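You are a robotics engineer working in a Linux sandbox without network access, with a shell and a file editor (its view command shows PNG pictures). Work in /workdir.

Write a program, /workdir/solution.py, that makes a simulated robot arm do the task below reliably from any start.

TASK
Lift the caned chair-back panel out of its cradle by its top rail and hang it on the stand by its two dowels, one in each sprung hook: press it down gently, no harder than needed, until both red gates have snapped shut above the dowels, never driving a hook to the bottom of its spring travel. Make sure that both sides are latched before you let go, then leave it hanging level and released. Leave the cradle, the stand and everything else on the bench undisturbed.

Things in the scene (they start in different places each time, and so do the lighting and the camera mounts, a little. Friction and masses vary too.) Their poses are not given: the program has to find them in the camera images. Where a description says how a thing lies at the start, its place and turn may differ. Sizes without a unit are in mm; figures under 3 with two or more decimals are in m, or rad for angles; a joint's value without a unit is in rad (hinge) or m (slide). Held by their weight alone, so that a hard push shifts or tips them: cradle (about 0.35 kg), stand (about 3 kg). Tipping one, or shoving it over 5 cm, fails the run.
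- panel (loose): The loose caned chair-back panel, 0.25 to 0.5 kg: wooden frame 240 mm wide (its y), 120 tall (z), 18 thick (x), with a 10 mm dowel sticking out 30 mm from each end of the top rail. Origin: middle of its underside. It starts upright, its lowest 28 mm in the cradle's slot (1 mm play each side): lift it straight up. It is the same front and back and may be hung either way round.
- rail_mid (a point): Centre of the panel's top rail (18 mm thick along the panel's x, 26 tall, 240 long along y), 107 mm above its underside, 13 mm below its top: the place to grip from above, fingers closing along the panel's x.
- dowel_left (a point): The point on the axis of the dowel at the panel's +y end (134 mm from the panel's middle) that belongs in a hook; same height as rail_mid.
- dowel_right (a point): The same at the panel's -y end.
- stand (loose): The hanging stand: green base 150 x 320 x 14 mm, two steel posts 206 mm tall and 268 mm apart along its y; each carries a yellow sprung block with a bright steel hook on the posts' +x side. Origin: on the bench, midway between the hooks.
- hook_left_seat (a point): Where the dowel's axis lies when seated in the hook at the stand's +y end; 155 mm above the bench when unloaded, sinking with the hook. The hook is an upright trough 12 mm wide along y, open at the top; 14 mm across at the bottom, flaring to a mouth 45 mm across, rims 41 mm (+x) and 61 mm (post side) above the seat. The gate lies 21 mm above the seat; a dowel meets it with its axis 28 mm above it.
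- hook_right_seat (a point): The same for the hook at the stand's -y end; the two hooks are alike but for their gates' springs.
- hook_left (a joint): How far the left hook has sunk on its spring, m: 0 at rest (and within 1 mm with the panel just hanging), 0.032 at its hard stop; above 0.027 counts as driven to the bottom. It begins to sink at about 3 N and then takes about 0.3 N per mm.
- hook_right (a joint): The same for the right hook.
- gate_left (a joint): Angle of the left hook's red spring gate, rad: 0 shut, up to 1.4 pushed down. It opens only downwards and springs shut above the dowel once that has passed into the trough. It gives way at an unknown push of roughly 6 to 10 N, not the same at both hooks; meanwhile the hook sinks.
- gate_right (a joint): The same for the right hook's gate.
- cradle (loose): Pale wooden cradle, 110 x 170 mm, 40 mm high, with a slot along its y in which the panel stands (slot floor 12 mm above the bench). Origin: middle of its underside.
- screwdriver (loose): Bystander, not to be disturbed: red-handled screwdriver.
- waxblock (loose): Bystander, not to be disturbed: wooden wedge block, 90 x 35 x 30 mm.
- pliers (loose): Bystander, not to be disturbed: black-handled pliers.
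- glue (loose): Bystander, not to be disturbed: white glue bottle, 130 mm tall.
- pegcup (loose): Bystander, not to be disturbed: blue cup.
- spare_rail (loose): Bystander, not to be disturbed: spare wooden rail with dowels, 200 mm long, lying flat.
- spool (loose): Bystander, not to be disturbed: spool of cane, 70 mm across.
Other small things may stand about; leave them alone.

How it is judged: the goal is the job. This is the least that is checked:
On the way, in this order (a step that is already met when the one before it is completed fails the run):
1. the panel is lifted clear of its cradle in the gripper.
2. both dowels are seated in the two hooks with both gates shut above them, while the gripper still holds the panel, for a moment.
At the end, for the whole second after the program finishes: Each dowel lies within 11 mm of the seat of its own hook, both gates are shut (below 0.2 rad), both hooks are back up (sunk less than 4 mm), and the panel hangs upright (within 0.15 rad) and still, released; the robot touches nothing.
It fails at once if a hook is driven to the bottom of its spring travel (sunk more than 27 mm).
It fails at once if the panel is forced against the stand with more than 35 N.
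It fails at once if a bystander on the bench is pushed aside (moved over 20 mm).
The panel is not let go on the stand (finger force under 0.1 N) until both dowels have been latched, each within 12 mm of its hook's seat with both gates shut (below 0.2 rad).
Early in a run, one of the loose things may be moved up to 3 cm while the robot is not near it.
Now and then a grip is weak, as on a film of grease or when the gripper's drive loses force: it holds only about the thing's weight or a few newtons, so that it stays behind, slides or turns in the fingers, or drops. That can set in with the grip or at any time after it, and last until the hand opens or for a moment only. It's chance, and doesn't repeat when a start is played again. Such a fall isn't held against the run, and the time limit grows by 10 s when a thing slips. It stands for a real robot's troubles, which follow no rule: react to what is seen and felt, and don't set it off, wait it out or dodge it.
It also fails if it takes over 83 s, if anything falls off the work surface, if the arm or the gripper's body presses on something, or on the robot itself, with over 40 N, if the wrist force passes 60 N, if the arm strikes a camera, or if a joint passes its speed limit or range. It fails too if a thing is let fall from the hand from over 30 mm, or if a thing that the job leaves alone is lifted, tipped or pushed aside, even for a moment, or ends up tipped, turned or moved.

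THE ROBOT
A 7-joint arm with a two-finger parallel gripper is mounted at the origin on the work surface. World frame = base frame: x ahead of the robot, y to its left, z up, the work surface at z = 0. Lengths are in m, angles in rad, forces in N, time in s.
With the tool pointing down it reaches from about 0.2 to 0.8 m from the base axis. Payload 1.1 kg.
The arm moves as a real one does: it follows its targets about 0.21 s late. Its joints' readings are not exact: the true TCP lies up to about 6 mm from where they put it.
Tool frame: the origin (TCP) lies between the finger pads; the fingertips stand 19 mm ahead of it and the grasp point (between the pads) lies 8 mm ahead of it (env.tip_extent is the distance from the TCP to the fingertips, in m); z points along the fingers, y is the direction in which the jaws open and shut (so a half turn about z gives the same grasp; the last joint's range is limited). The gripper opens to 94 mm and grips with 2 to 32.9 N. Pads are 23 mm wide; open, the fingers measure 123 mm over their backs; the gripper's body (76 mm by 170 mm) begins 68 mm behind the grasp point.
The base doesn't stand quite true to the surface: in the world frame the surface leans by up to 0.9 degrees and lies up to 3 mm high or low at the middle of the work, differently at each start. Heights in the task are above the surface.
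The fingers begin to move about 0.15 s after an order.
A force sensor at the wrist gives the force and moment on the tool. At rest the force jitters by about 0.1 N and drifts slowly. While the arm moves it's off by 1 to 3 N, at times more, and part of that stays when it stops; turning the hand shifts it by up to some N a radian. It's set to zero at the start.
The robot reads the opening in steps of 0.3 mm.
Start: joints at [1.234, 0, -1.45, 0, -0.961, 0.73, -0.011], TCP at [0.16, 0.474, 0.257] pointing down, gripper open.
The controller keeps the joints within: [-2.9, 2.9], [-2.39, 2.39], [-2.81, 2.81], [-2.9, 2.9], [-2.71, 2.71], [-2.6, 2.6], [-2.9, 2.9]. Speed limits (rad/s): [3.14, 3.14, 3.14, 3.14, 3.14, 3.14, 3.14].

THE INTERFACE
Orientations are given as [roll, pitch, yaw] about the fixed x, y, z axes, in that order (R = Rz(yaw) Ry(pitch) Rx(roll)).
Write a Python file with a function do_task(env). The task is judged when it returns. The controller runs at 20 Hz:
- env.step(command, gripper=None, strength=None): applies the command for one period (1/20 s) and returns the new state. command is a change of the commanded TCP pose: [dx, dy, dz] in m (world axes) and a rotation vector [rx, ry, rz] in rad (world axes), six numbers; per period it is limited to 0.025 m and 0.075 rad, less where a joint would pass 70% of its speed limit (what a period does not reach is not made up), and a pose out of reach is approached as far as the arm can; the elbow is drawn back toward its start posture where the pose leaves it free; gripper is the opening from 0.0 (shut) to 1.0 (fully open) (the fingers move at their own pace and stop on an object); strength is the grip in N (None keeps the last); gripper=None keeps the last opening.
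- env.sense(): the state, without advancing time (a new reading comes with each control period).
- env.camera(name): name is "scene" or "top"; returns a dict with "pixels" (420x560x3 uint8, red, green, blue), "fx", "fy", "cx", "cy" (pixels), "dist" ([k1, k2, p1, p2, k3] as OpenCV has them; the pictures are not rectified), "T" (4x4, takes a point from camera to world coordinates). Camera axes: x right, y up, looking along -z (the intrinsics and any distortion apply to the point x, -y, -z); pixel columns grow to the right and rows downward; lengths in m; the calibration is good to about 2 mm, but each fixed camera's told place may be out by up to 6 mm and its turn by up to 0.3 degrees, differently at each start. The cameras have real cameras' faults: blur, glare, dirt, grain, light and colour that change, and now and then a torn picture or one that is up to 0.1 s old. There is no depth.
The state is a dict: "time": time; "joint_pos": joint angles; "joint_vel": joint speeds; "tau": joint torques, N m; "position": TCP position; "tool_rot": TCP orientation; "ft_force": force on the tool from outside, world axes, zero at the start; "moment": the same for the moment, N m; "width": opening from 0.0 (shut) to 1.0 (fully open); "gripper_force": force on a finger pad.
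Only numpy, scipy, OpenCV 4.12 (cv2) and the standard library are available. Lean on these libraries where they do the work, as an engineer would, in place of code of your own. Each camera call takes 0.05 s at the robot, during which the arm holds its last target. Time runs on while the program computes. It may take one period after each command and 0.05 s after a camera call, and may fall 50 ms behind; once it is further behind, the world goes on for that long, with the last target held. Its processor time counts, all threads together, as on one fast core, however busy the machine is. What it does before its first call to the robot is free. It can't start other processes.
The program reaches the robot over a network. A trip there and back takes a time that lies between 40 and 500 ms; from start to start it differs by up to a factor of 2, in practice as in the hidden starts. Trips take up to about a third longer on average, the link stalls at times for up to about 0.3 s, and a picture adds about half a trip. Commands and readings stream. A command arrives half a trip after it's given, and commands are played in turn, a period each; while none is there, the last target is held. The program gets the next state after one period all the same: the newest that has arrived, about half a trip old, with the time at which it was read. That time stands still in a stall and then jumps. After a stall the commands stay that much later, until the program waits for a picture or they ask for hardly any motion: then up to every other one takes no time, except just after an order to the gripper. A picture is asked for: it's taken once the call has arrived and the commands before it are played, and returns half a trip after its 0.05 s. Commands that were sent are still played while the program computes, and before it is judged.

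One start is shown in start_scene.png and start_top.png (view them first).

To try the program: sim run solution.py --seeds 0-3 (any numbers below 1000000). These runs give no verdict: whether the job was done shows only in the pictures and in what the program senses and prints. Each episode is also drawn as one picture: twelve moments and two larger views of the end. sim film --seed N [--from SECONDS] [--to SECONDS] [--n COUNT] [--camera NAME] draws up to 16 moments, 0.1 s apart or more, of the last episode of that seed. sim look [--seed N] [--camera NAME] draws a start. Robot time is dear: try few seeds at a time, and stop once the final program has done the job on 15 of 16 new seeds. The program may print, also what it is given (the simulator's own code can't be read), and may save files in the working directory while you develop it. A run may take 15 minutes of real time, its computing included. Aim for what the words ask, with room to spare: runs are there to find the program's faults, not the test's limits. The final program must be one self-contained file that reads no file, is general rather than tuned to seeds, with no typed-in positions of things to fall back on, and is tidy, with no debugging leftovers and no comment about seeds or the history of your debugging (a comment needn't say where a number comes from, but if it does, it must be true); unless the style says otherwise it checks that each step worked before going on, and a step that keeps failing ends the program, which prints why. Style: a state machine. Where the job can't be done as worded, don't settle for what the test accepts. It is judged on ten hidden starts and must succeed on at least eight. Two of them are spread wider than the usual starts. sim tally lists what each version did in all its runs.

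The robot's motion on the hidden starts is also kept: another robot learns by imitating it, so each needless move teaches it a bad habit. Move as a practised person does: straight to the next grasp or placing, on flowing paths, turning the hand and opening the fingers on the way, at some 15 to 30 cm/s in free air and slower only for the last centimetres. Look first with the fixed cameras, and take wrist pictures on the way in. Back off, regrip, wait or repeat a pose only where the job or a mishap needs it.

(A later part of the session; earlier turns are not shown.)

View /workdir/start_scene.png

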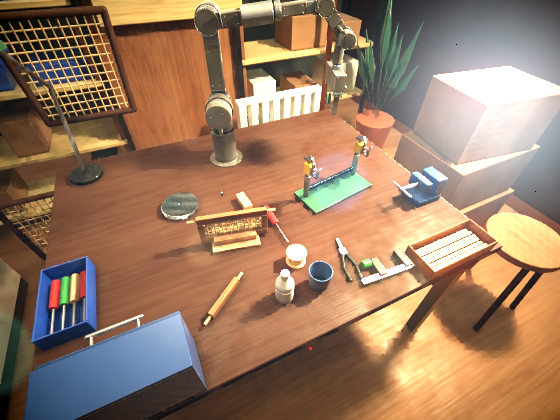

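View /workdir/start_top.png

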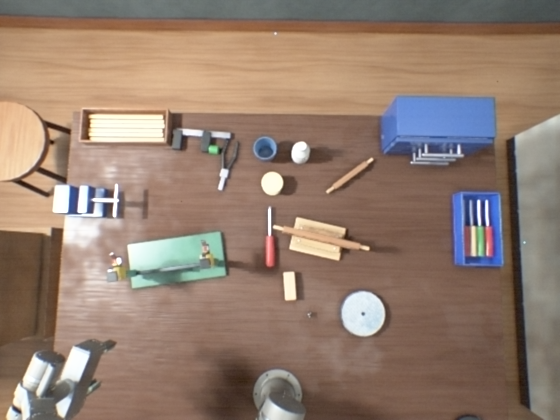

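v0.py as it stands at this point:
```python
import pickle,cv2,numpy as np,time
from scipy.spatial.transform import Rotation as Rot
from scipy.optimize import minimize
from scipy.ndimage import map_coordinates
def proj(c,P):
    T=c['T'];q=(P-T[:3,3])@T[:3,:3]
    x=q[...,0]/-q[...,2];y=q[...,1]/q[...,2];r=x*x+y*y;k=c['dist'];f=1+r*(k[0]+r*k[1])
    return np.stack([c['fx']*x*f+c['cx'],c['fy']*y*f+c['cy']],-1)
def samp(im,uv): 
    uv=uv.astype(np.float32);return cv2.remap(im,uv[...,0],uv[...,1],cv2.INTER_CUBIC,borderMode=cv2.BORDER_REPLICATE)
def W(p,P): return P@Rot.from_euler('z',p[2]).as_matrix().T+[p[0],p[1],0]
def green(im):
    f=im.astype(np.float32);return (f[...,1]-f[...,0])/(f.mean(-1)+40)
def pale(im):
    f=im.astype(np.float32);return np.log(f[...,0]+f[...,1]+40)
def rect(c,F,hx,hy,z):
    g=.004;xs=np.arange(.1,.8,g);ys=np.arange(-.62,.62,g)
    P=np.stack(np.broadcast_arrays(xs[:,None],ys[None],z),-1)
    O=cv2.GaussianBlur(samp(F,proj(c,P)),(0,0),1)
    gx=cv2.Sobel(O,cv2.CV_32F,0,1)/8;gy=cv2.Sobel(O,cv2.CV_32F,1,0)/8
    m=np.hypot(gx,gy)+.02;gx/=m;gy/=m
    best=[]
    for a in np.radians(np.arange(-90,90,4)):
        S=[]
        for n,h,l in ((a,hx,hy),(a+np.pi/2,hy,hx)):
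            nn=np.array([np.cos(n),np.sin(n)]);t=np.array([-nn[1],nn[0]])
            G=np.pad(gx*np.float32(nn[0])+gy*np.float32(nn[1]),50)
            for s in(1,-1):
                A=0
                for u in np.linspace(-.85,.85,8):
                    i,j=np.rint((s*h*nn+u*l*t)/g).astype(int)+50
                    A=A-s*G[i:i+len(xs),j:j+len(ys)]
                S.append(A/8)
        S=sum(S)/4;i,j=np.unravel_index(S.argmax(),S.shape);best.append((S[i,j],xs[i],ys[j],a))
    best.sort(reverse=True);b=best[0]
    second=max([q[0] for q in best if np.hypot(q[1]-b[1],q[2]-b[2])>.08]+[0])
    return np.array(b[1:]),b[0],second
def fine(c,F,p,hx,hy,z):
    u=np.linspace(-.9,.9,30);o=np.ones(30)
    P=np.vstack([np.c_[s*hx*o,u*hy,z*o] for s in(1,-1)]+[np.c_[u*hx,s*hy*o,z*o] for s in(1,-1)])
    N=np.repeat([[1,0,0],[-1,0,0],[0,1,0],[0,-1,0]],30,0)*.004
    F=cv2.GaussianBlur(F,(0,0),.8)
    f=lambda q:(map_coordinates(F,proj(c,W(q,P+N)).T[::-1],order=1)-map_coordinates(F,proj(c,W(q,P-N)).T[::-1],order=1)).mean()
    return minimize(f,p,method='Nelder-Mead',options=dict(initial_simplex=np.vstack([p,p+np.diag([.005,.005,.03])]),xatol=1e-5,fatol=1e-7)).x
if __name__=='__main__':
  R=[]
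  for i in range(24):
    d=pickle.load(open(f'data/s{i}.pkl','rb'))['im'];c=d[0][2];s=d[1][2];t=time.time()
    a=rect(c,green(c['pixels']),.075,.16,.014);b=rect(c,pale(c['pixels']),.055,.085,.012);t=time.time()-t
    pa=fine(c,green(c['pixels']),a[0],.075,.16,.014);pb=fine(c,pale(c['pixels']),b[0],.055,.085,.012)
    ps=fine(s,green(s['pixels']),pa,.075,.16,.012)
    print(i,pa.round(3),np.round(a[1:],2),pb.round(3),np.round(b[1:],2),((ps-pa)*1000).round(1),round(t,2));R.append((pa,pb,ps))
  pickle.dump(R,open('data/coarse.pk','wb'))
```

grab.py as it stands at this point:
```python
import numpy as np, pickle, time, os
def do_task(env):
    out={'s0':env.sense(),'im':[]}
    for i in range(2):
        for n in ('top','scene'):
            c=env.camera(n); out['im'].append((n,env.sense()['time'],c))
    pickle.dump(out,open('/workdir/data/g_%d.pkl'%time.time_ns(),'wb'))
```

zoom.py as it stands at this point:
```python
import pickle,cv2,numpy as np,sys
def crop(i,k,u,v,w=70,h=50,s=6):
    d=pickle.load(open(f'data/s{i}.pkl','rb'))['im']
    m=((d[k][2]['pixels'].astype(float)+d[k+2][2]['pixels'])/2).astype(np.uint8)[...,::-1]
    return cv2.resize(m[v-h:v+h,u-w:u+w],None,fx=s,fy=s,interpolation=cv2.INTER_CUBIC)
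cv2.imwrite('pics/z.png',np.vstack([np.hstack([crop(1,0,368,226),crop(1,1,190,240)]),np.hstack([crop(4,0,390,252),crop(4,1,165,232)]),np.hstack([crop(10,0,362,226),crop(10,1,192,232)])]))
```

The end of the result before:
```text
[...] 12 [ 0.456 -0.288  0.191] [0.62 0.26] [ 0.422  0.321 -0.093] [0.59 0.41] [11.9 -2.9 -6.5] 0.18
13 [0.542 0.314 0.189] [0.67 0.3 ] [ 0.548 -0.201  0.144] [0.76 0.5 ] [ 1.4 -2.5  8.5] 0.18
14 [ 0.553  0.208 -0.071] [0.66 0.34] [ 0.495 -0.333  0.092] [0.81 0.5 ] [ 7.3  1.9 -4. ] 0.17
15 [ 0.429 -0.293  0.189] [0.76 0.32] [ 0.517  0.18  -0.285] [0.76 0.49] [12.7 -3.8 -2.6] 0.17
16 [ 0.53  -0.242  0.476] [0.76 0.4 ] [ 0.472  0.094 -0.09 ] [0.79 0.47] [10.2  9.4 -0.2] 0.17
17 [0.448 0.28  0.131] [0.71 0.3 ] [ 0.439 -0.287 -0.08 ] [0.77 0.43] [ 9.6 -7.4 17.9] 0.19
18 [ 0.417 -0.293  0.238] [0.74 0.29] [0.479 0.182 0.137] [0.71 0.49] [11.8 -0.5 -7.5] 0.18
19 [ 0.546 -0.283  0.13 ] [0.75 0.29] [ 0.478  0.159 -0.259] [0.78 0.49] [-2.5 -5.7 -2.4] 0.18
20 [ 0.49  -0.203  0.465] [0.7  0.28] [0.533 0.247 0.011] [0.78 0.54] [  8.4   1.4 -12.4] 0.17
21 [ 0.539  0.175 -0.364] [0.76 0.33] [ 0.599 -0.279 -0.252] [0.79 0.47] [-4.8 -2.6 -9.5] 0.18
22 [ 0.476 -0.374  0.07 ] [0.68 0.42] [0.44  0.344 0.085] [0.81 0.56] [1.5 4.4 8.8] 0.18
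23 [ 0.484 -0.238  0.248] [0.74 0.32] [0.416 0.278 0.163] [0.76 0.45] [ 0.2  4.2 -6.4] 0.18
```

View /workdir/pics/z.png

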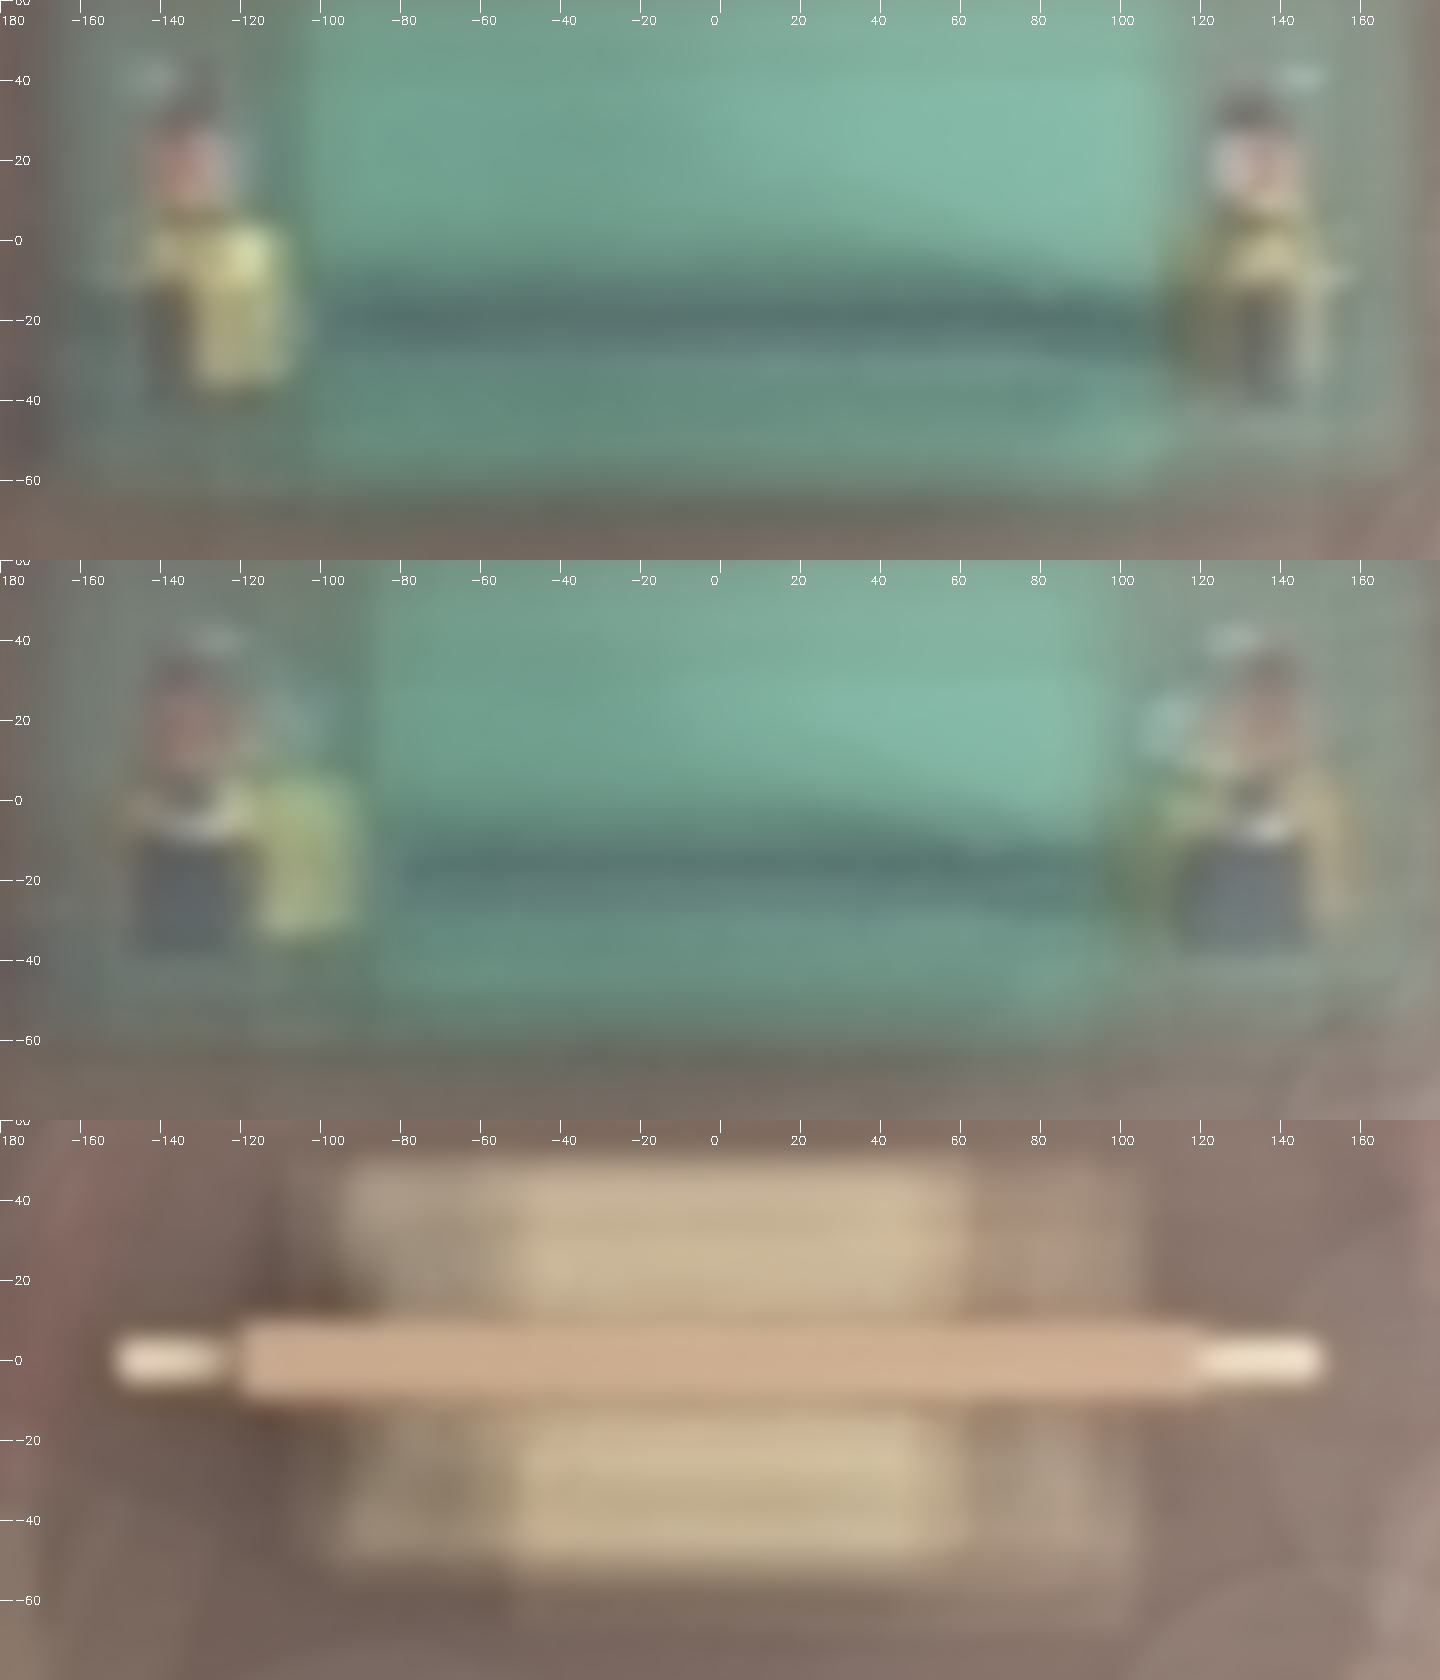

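```bash
cd /workdir; python3 - <<'E'
s=open('v0.py').read().split("if __name__")[0]
s+='''
def do_task(env):
    L=[];I=[]
    def pic():
        for n in('top','scene'):
            c=env.camera(n);I.append((n,env.sense(),c))
    pic();c=I[0][2]
    b=rect(c,pale(c['pixels']),.055,.085,.012);pb=fine(c,pale(c['pixels']),b[0],.055,.085,.012)
    a=rect(c,green(c['pixels']),.075,.16,.014);pa=fine(c,green(c['pixels']),a[0],.075,.16,.014)
    s=env.sense();cur=[s['position'].copy(),Rot.from_euler('xyz',s['tool_rot'])]
    def go(p,yaw,T,g=None,w=14):
        R=Rot.from_euler('xyz',[np.pi,0,yaw-np.pi/2]);d=np.r_[np.array(p)-cur[0],(R*cur[1].inv()).as_rotvec()]
        u=np.linspace(0,1,int(T*20)+1);u=u**3*(10-15*u+6*u*u)
        for k in np.r_[np.diff(u),np.zeros(w)]:
            cur[0]=cur[0]+k*d[:3];L.append((cur[0].copy(),env.step(k*d,g)))
        cur[1]=R
    go([pb[0],pb[1],.29],pb[2],2.5,.65,0)
    go([pb[0],pb[1],.175],pb[2],1.);pic()
    go([pb[0],pb[1],.29],pb[2],1.,0.2,0)
    go([pa[0]+.06,pa[1],.29],pa[2],2.5);pic()
    pickle.dump((L,I,pa,pb),open('/workdir/data/free.pk','wb'))
'''
open('probe.py','w').write(s)
E
sim run probe.py --seeds 4 --film; ls pics; cat > pl.py <<'E'
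import pickle,numpy as np,cv2
np.set_printoptions(precision=2,suppress=True,linewidth=200)
L,I,pa,pb=pickle.load(open('data/free.pk','rb'))
for c,s in L[::3]: print('%.2f'%s['time'],(c*1e3).round(),((s['position']-c)*1e3).round(1),s['ft_force'],s['moment'],'%.1f'%(s['width']*94),s['tool_rot'],s['joint_pos'])
cv2.imwrite('pics/z.png',np.vstack([np.hstack([cv2.resize(I[k+j][2]['pixels'][...,::-1],None,fx=1.7,fy=1.7,interpolation=cv2.INTER_CUBIC) for j in(0,1)]) for k in(2,4)]))
E
python3 pl.py; python3 -c "import matplotlib"
```

View /workdir/pics/z.png

```text
seed 4: ran (11.42 s, 0.12 s of it while the program computed)
  peaks (forces smoothed over 0.04 s; joint_speed as a share of its limit): {'wrist_N': 0.8, 'joint_speed': 0.3}
seed 4 drawn, picture: /workdir/pics/film_25_4.png
1 run
film_25_4.png
look_1.png
m_scene0.png
m_scene1.png
m_top0.png
m_top1.png
z.png
0.60 [160. 473. 257.] [-0.  0. -0.] [ 0.01 -0.07 -0.09] [-0.01 -0.   -0.01] 94.0 [ 3.14 -0.   -1.9 ] [ 1.23  0.   -1.45  0.   -0.96  0.73 -0.01]
0.78 [162. 472. 257.] [-1.4  1.4 -0.2] [ 0.03 -0.05 -0.2 ] [ 0. -0.  0.] 94.0 [ 3.14 -0.   -1.9 ] [ 1.23  0.   -1.45  0.   -0.96  0.73 -0.01]
0.92 [167. 466. 257.] [-6.7  6.9 -0.7] [-0.1   0.06  0.03] [-0. -0. -0.] 88.3 [ 3.14 -0.   -1.9 ] [ 1.23  0.   -1.45  0.   -0.96  0.73 -0.01]
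1.05 [178. 455. 259.] [-17.8  18.1  -1.8] [ 0.08  0.26 -0.08] [-0.01 -0.   -0.01] 65.7 [ 3.14 -0.   -1.9 ] [ 1.23  0.   -1.45  0.   -0.96  0.73 -0.01]
1.21 [195. 437. 260.] [-31.3  33.5  -1. ] [-0.15  0.2  -0.02] [ 0.03  0.   -0.  ] 61.3 [ 3.14  0.   -1.89] [ 1.22 -0.01 -1.45  0.   -0.96  0.73 -0.03]
1.37 [219. 413. 263.] [-44.7  46.5  -3.2] [ 0.92  0.54 -0.98] [ 0.02  0.01 -0.  ] 61.0 [ 3.14  0.   -1.89] [ 1.2  -0.02 -1.47  0.   -0.97  0.72 -0.06]
1.52 [247. 384. 266.] [-57.2  59.4  -4.9] [-0.06 -0.24 -1.32] [ 0.02  0.02 -0.  ] 61.0 [ 3.14  0.   -1.88] [ 1.16 -0.05 -1.49  0.   -0.98  0.72 -0.11]
1.68 [280. 351. 270.] [-68.6  71.3  -6.1] [-0.52  0.75  0.6 ] [ 0.02  0.01 -0.01] 61.0 [-3.14  0.   -1.87] [ 1.1  -0.08 -1.51  0.   -0.99  0.71 -0.18]
1.82 [314. 316. 273.] [-78.   81.1  -7. ] [ 0.83  1.09 -0.35] [0.   0.02 0.01] 61.0 [-3.14  0.   -1.86] [ 1.02 -0.11 -1.53  0.   -1.01  0.71 -0.26]
1.98 [348. 282. 277.] [-79.8  83.4  -7.1] [0.45 0.18 0.86] [ 0.01 -0.01 -0.01] 61.0 [-3.14  0.   -1.84] [ 0.93 -0.13 -1.54  0.   -1.02  0.71 -0.38]
2.12 [380. 249. 281.] [-78.3  83.1  -6.9] [-1.14  1.01  1.32] [ 0.02 -0.01 -0.  ] 61.0 [-3.14  0.   -1.82] [ 0.82 -0.15 -1.55  0.   -1.03  0.71 -0.5 ]
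2.27 [409. 219. 284.] [-75.8  78.5  -9.2] [ 0.08 -0.38 -0.66] [-0.01 -0.02  0.  ] 61.0 [-3.14  0.   -1.81] [ 0.72 -0.15 -1.55  0.   -1.03  0.71 -0.62]
2.42 [432. 196. 286.] [-66.8  65.5  -6.7] [ 0.23 -0.82 -0.16] [-0.   -0.02 -0.01] 61.0 [-3.14  0.   -1.79] [ 0.61 -0.14 -1.53  0.   -1.03  0.72 -0.74]
2.58 [449. 178. 288.] [-55.4  52.2  -5.2] [ 0.42 -0.41 -0.35] [-0.01 -0.02  0.01] 61.0 [ 3.14 -0.   -1.78] [ 0.52 -0.12 -1.51  0.   -1.02  0.73 -0.85]
2.72 [460. 167. 289.] [-42.7  38.8  -3.9] [-0.04  0.03 -0.03] [-0.02 -0.03  0.  ] 61.0 [ 3.14 -0.   -1.77] [ 0.45 -0.1  -1.48  0.   -1.01  0.75 -0.93]
2.88 [466. 161. 290.] [-27.4  22.7  -2.2] [-0.1   0.05 -0.67] [-0.01 -0.02  0.01] 61.0 [ 3.14 -0.   -1.76] [ 0.39 -0.07 -1.45  0.   -1.    0.76 -1.  ]
3.02 [467. 160. 290.] [-15.6  10.9  -0.8] [-0.22  0.12 -0.66] [-0.04 -0.01  0.  ] 61.0 [ 3.14 -0.   -1.75] [ 0.35 -0.05 -1.43  0.   -1.    0.77 -1.04]
3.17 [467. 160. 289.] [-5.3  3.1  1.4] [0.5  0.02 0.56] [-0.01 -0.02  0.  ] 61.0 [-3.14  0.   -1.75] [ 0.33 -0.03 -1.41  0.   -0.99  0.77 -1.07]
3.32 [467. 160. 278.] [-1.5  0.5 12.5] [ 0.69 -0.12  0.4 ] [-0.01 -0.02 -0.  ] 61.0 [-3.14  0.   -1.75] [ 0.32 -0.02 -1.4   0.   -0.99  0.78 -1.08]
3.47 [467. 160. 253.] [-0.2 -0.1 36.8] [ 0.54 -0.07 -0.14] [-0.01 -0.02 -0.01] 61.0 [-3.14  0.   -1.74] [ 0.32 -0.02 -1.4   0.   -0.98  0.78 -1.08]
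3.60 [467. 160. 222.] [ 2.2  0.7 66.7] [1.05 0.95 1.04] [-0.01 -0.03  0.  ] 61.0 [-3.13  0.   -1.74] [ 0.32 -0.02 -1.4   0.   -0.98  0.77 -1.08]
3.77 [467. 160. 194.] [ 1.6  0.9 70.9] [0.11 0.19 0.83] [ 0. -0.  0.] 61.0 [-3.14  0.   -1.74] [ 0.32 -0.02 -1.45  0.   -0.97  0.73 -1.08]
3.92 [467. 160. 178.] [ 1.2  0.8 57.2] [ 0.    0.01 -0.63] [-0.01 -0.02 -0.  ] 61.0 [-3.14  0.   -1.74] [ 0.32 -0.01 -1.51  0.   -0.95  0.69 -1.08]
3.97 [467. 160. 175.] [ 1.2  0.8 51.9] [-0.07 -1.21 -1.08] [-0.01 -0.02 -0.  ] 61.0 [-3.14  0.   -1.74] [ 0.32 -0.01 -1.52  0.   -0.95  0.68 -1.08]
4.22 [467. 160. 175.] [ 0.1  0.4 11.5] [ 0.87 -0.02 -0.72] [-0.02 -0.01 -0.01] 61.0 [ 3.14  0.   -1.74] [ 0.32  0.01 -1.59  0.   -0.92  0.62 -1.08]
4.37 [467. 160. 175.] [0.3 0.4 5.6] [ 0.18  0.1  -0.34] [-0.01 -0.01 -0.01] 61.0 [ 3.14  0.   -1.74] [ 0.32  0.01 -1.6   0.   -0.92  0.61 -1.08]
4.53 [467. 160. 175.] [0.5 0.5 2.6] [ 0.36  0.24 -0.12] [-0.01 -0.01 -0.  ] 61.0 [-3.14  0.   -1.74] [ 0.32  0.01 -1.61  0.   -0.92  0.6  -1.08]
4.67 [467. 160. 175.] [0.3 0.4 1.4] [0.27 0.15 0.03] [ 0.01 -0.01 -0.01] 61.0 [-3.14  0.   -1.74] [ 0.32  0.01 -1.61  0.   -0.92  0.6  -1.08]
5.37 [467. 160. 175.] [0.2 0.4 0.7] [ 0.28  0.22 -0.04] [-0.   -0.01  0.  ] 61.0 [-3.14  0.   -1.74] [ 0.32  0.01 -1.61  0.   -0.92  0.6  -1.08]
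5.53 [467. 160. 182.] [ 0.2  0.4 -5.8] [0.26 0.11 0.08] [ 0.   -0.01 -0.01] 61.0 [-3.14  0.   -1.74] [ 0.32  0.01 -1.61  0.   -0.92  0.6  -1.08]
5.67 [467. 160. 202.] [  0.2   0.4 -26.2] [0.27 0.01 0.12] [ 0.   -0.02 -0.  ] 55.6 [-3.14  0.   -1.74] [ 0.32  0.01 -1.61  0.   -0.92  0.6  -1.08]
5.82 [467. 160. 233.] [ -1.    0.  -56.5] [-0.33 -0.51 -0.38] [-0.01  0.01 -0.  ] 29.0 [ 3.14 -0.   -1.74] [ 0.32  0.01 -1.61  0.   -0.92  0.61 -1.08]
5.97 [467. 160. 263.] [ -1.5  -0.1 -73. ] [ 1.06 -1.04 -1.19] [-0.   -0.02 -0.  ] 19.2 [ 3.13 -0.   -1.74] [ 0.32  0.01 -1.58  0.   -0.93  0.63 -1.08]
6.12 [467. 160. 283.] [  0.4   0.5 -63.3] [-0.34 -0.44 -0.96] [-0.01 -0.01  0.  ] 18.9 [ 3.14 -0.   -1.74] [ 0.32 -0.   -1.53  0.   -0.95  0.67 -1.08]
6.28 [467. 160. 290.] [  1.1   0.7 -39.5] [-0.68 -0.39 -0.46] [-0.02 -0.02 -0.01] 18.9 [ 3.14  0.   -1.74] [ 0.32 -0.01 -1.48  0.   -0.96  0.72 -1.08]
6.42 [467. 159. 290.] [  1.3   1.1 -16. ] [ 0.14  0.07 -1.04] [ 0.   -0.02 -0.01] 18.9 [ 3.14  0.   -1.74] [ 0.32 -0.02 -1.43  0.   -0.97  0.75 -1.08]
6.58 [468. 155. 290.] [ 0.4  4.9 -3.8] [ 0.16  0.42 -0.08] [ 0.   -0.01  0.  ] 18.9 [-3.14  0.   -1.74] [ 0.32 -0.02 -1.41  0.   -0.98  0.77 -1.08]
6.72 [469. 144. 290.] [-1.4 16.2 -0.7] [ 0.09  0.52 -0.11] [ 0.   -0.01 -0.02] 18.9 [ 3.14  0.   -1.74] [ 0.32 -0.02 -1.4   0.   -0.98  0.78 -1.08]
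6.88 [471. 122. 290.] [-3.1 34.5  0.4] [ 0.4   0.46 -0.51] [ 0.   -0.02 -0.  ] 18.9 [ 3.14  0.   -1.74] [ 0.31 -0.02 -1.4   0.   -0.98  0.78 -1.09]
7.03 [474.  91. 290.] [-4.5 57.3  3. ] [0.35 0.64 0.26] [0.02 0.01 0.  ] 18.9 [-3.14  0.   -1.73] [ 0.29 -0.03 -1.4   0.   -0.99  0.78 -1.11]
7.17 [478.  50. 290.] [-6.4 80.6  4.6] [-0.13  0.12  0.1 ] [ 0.01 -0.01 -0.01] 18.9 [-3.14  0.   -1.72] [ 0.26 -0.03 -1.41  0.   -0.99  0.78 -1.16]
7.33 [483.   1. 290.] [ -8.4 101.9   4.5] [1.71 0.56 0.94] [ 0.03 -0.01  0.01] 18.9 [-3.14  0.   -1.71] [ 0.2  -0.05 -1.42  0.   -0.99  0.77 -1.23]
7.47 [488. -53. 290.] [ -9.7 118.8   4.6] [-0.11  1.34  1.1 ] [ 0.   -0.01  0.  ] 18.9 [-3.14  0.   -1.68] [ 0.12 -0.05 -1.42  0.   -1.    0.77 -1.34]
7.62 [ 494. -110.  290.] [-11.5 132.1   4.6] [0.08 0.55 1.41] [-0.   -0.03 -0.  ] 18.9 [-3.14  0.   -1.66] [ 0.03 -0.05 -1.42  0.   -1.    0.77 -1.45]
7.78 [ 499. -165.  290.] [-15.  133.3   3.7] [ 1.09 -1.63  0.66] [-0.01  0.02  0.  ] 18.9 [-3.14  0.   -1.62] [-0.08 -0.04 -1.41  0.   -1.    0.77 -1.59]
7.92 [ 504. -216.  290.] [-14.4 129.7   4. ] [ 0.68  2.07 -0.61] [-0.01 -0.01  0.  ] 18.9 [-3.14  0.   -1.59] [-0.19 -0.01 -1.38  0.   -0.98  0.78 -1.74]
8.06 [ 508. -260.  290.] [-13.7 124.9   4.1] [ 1.19 -0.61  0.28] [-0.02 -0.02 -0.  ] 18.9 [-3.14  0.   -1.56] [-0.28  0.03 -1.34  0.   -0.96  0.8  -1.86]
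8.21 [ 512. -295.  290.] [-12.  107.3   4.2] [ 1.7  -1.51 -0.2 ] [-0.03 -0.01 -0.  ] 18.9 [-3.14  0.   -1.53] [-0.37  0.09 -1.28  0.   -0.94  0.82 -1.98]
8.38 [ 514. -320.  290.] [-9.6 80.   4.3] [-1.73  0.44 -0.26] [-0.05 -0.03 -0.  ] 18.9 [-3.14  0.   -1.5 ] [-0.45  0.16 -1.21  0.   -0.91  0.85 -2.09]
8.52 [ 516. -334.  290.] [-7.8 58.1  4.2] [-2.23 -0.67 -0.62] [-0.04 -0.03 -0.01] 18.9 [-3.14  0.   -1.48] [-0.51  0.22 -1.15  0.   -0.89  0.88 -2.17]
8.67 [ 516. -341.  290.] [-5.9 34.8  4.2] [ 1.28  0.11 -0.  ] [-0.04 -0.02 -0.  ] 18.9 [-3.14  0.   -1.46] [-0.55  0.27 -1.1   0.   -0.87  0.9  -2.23]
8.82 [ 517. -342.  290.] [-3.2 15.   3.6] [ 0.57  0.25 -0.1 ] [-0.05 -0.02  0.01] 18.9 [-3.14  0.   -1.45] [-0.58  0.31 -1.06  0.   -0.86  0.92 -2.26]
8.97 [ 517. -342.  290.] [-1.3  4.9  1.9] [ 1.07 -0.15 -0.22] [-0.04 -0.02  0.  ] 18.9 [-3.14  0.   -1.45] [-0.59  0.33 -1.04  0.   -0.85  0.93 -2.28]
9.12 [ 517. -342.  290.] [-0.4  1.6  1.2] [ 0.36 -0.38  0.4 ] [-0.01 -0.02 -0.01] 18.9 [-3.14  0.   -1.44] [-0.59  0.34 -1.03  0.   -0.84  0.93 -2.29]
9.28 [ 517. -342.  290.] [-0.   0.8  1.2] [ 0.35 -0.08  0.21] [-0.02 -0.02  0.01] 18.9 [-3.14  0.   -1.44] [-0.59  0.34 -1.03  0.   -0.84  0.93 -2.29]
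9.43 [ 517. -342.  290.] [0.1 0.6 1. ] [0.29 0.16 0.22] [-0.02 -0.02  0.  ] 18.9 [-3.14  0.   -1.44] [-0.59  0.34 -1.03  0.   -0.84  0.93 -2.29]
Traceback (most recent call last):
  File "<string>", line 1, in <module>
    import matplotlib
ModuleNotFoundError: No module named 'matplotlib'
```

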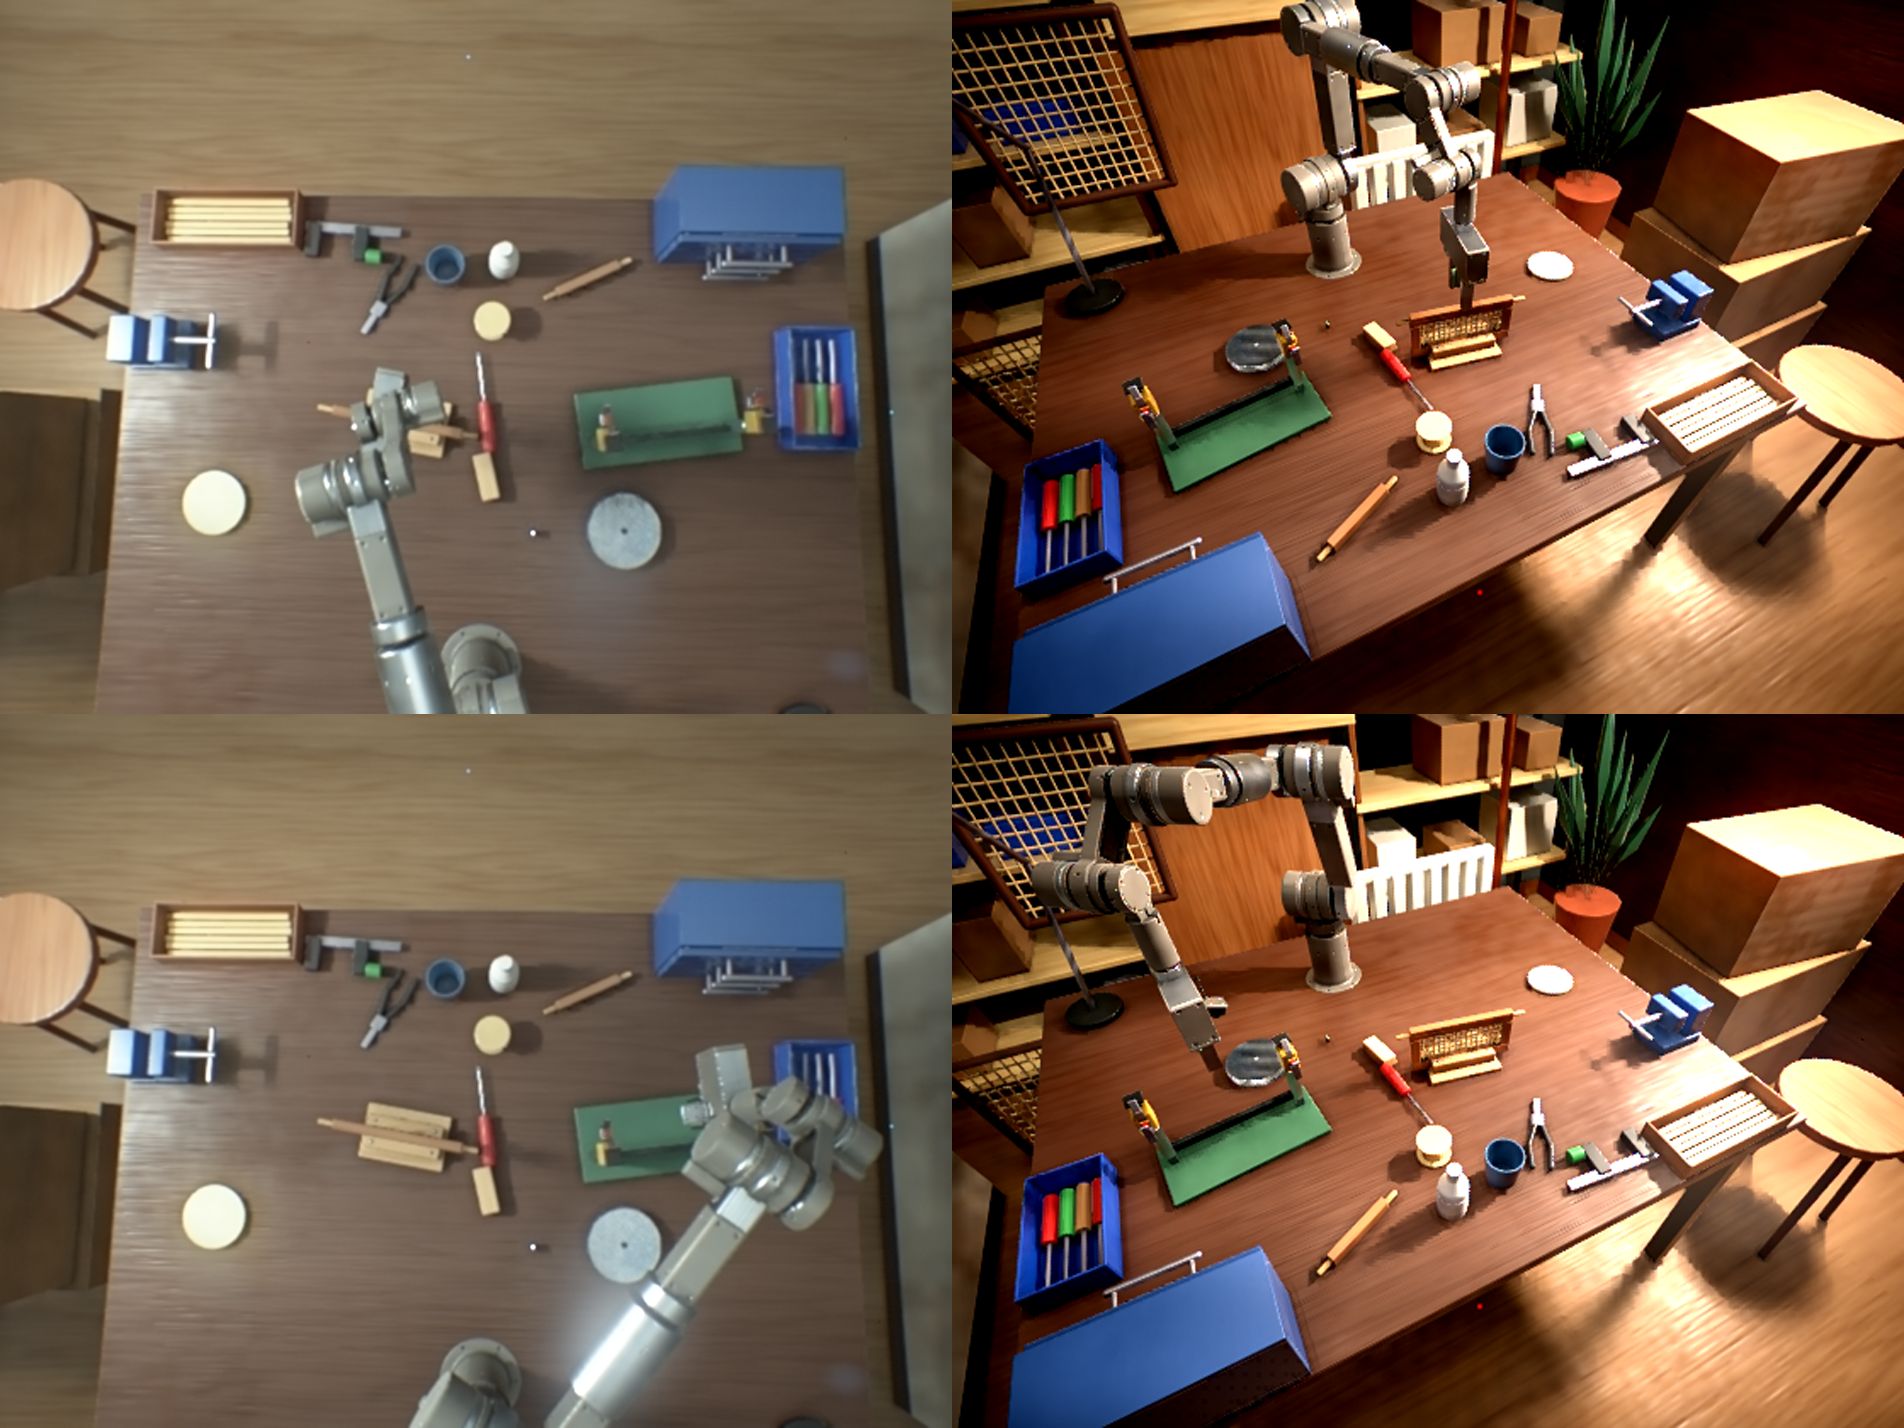

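View /workdir/pics/film_25_4.png

```bash
cd /workdir; cat > avg2.py <<'E'
exec(open('avg.py').read().split('rows=[]')[0])
rows=[]
P=np.stack(np.broadcast_arrays(np.arange(.11,-.11,-g)[:,None],np.arange(-.11,.11,g)[None],.01),-1)
rows.append(np.hstack([grid(np.mean([samp(D[i][k][2]['pixels'],proj(D[i][k][2],P)) for i in (4,)],0),.11,-.11) for k in (0,1)]))
L,I,pa,pb=pickle.load(open('data/free.pk','rb'))
z=lambda m,u,v:cv2.resize(m[v-50:v+50,u-55:u+55,::-1],None,fx=8,fy=8,interpolation=cv2.INTER_CUBIC)
rows.append(np.hstack([z(I[0][2]['pixels'],75,368),z(I[3][2]['pixels'],302,165)]))
cv2.imwrite('pics/z.png',np.vstack(rows))
E
python3 avg2.py
```

View /workdir/pics/z.png

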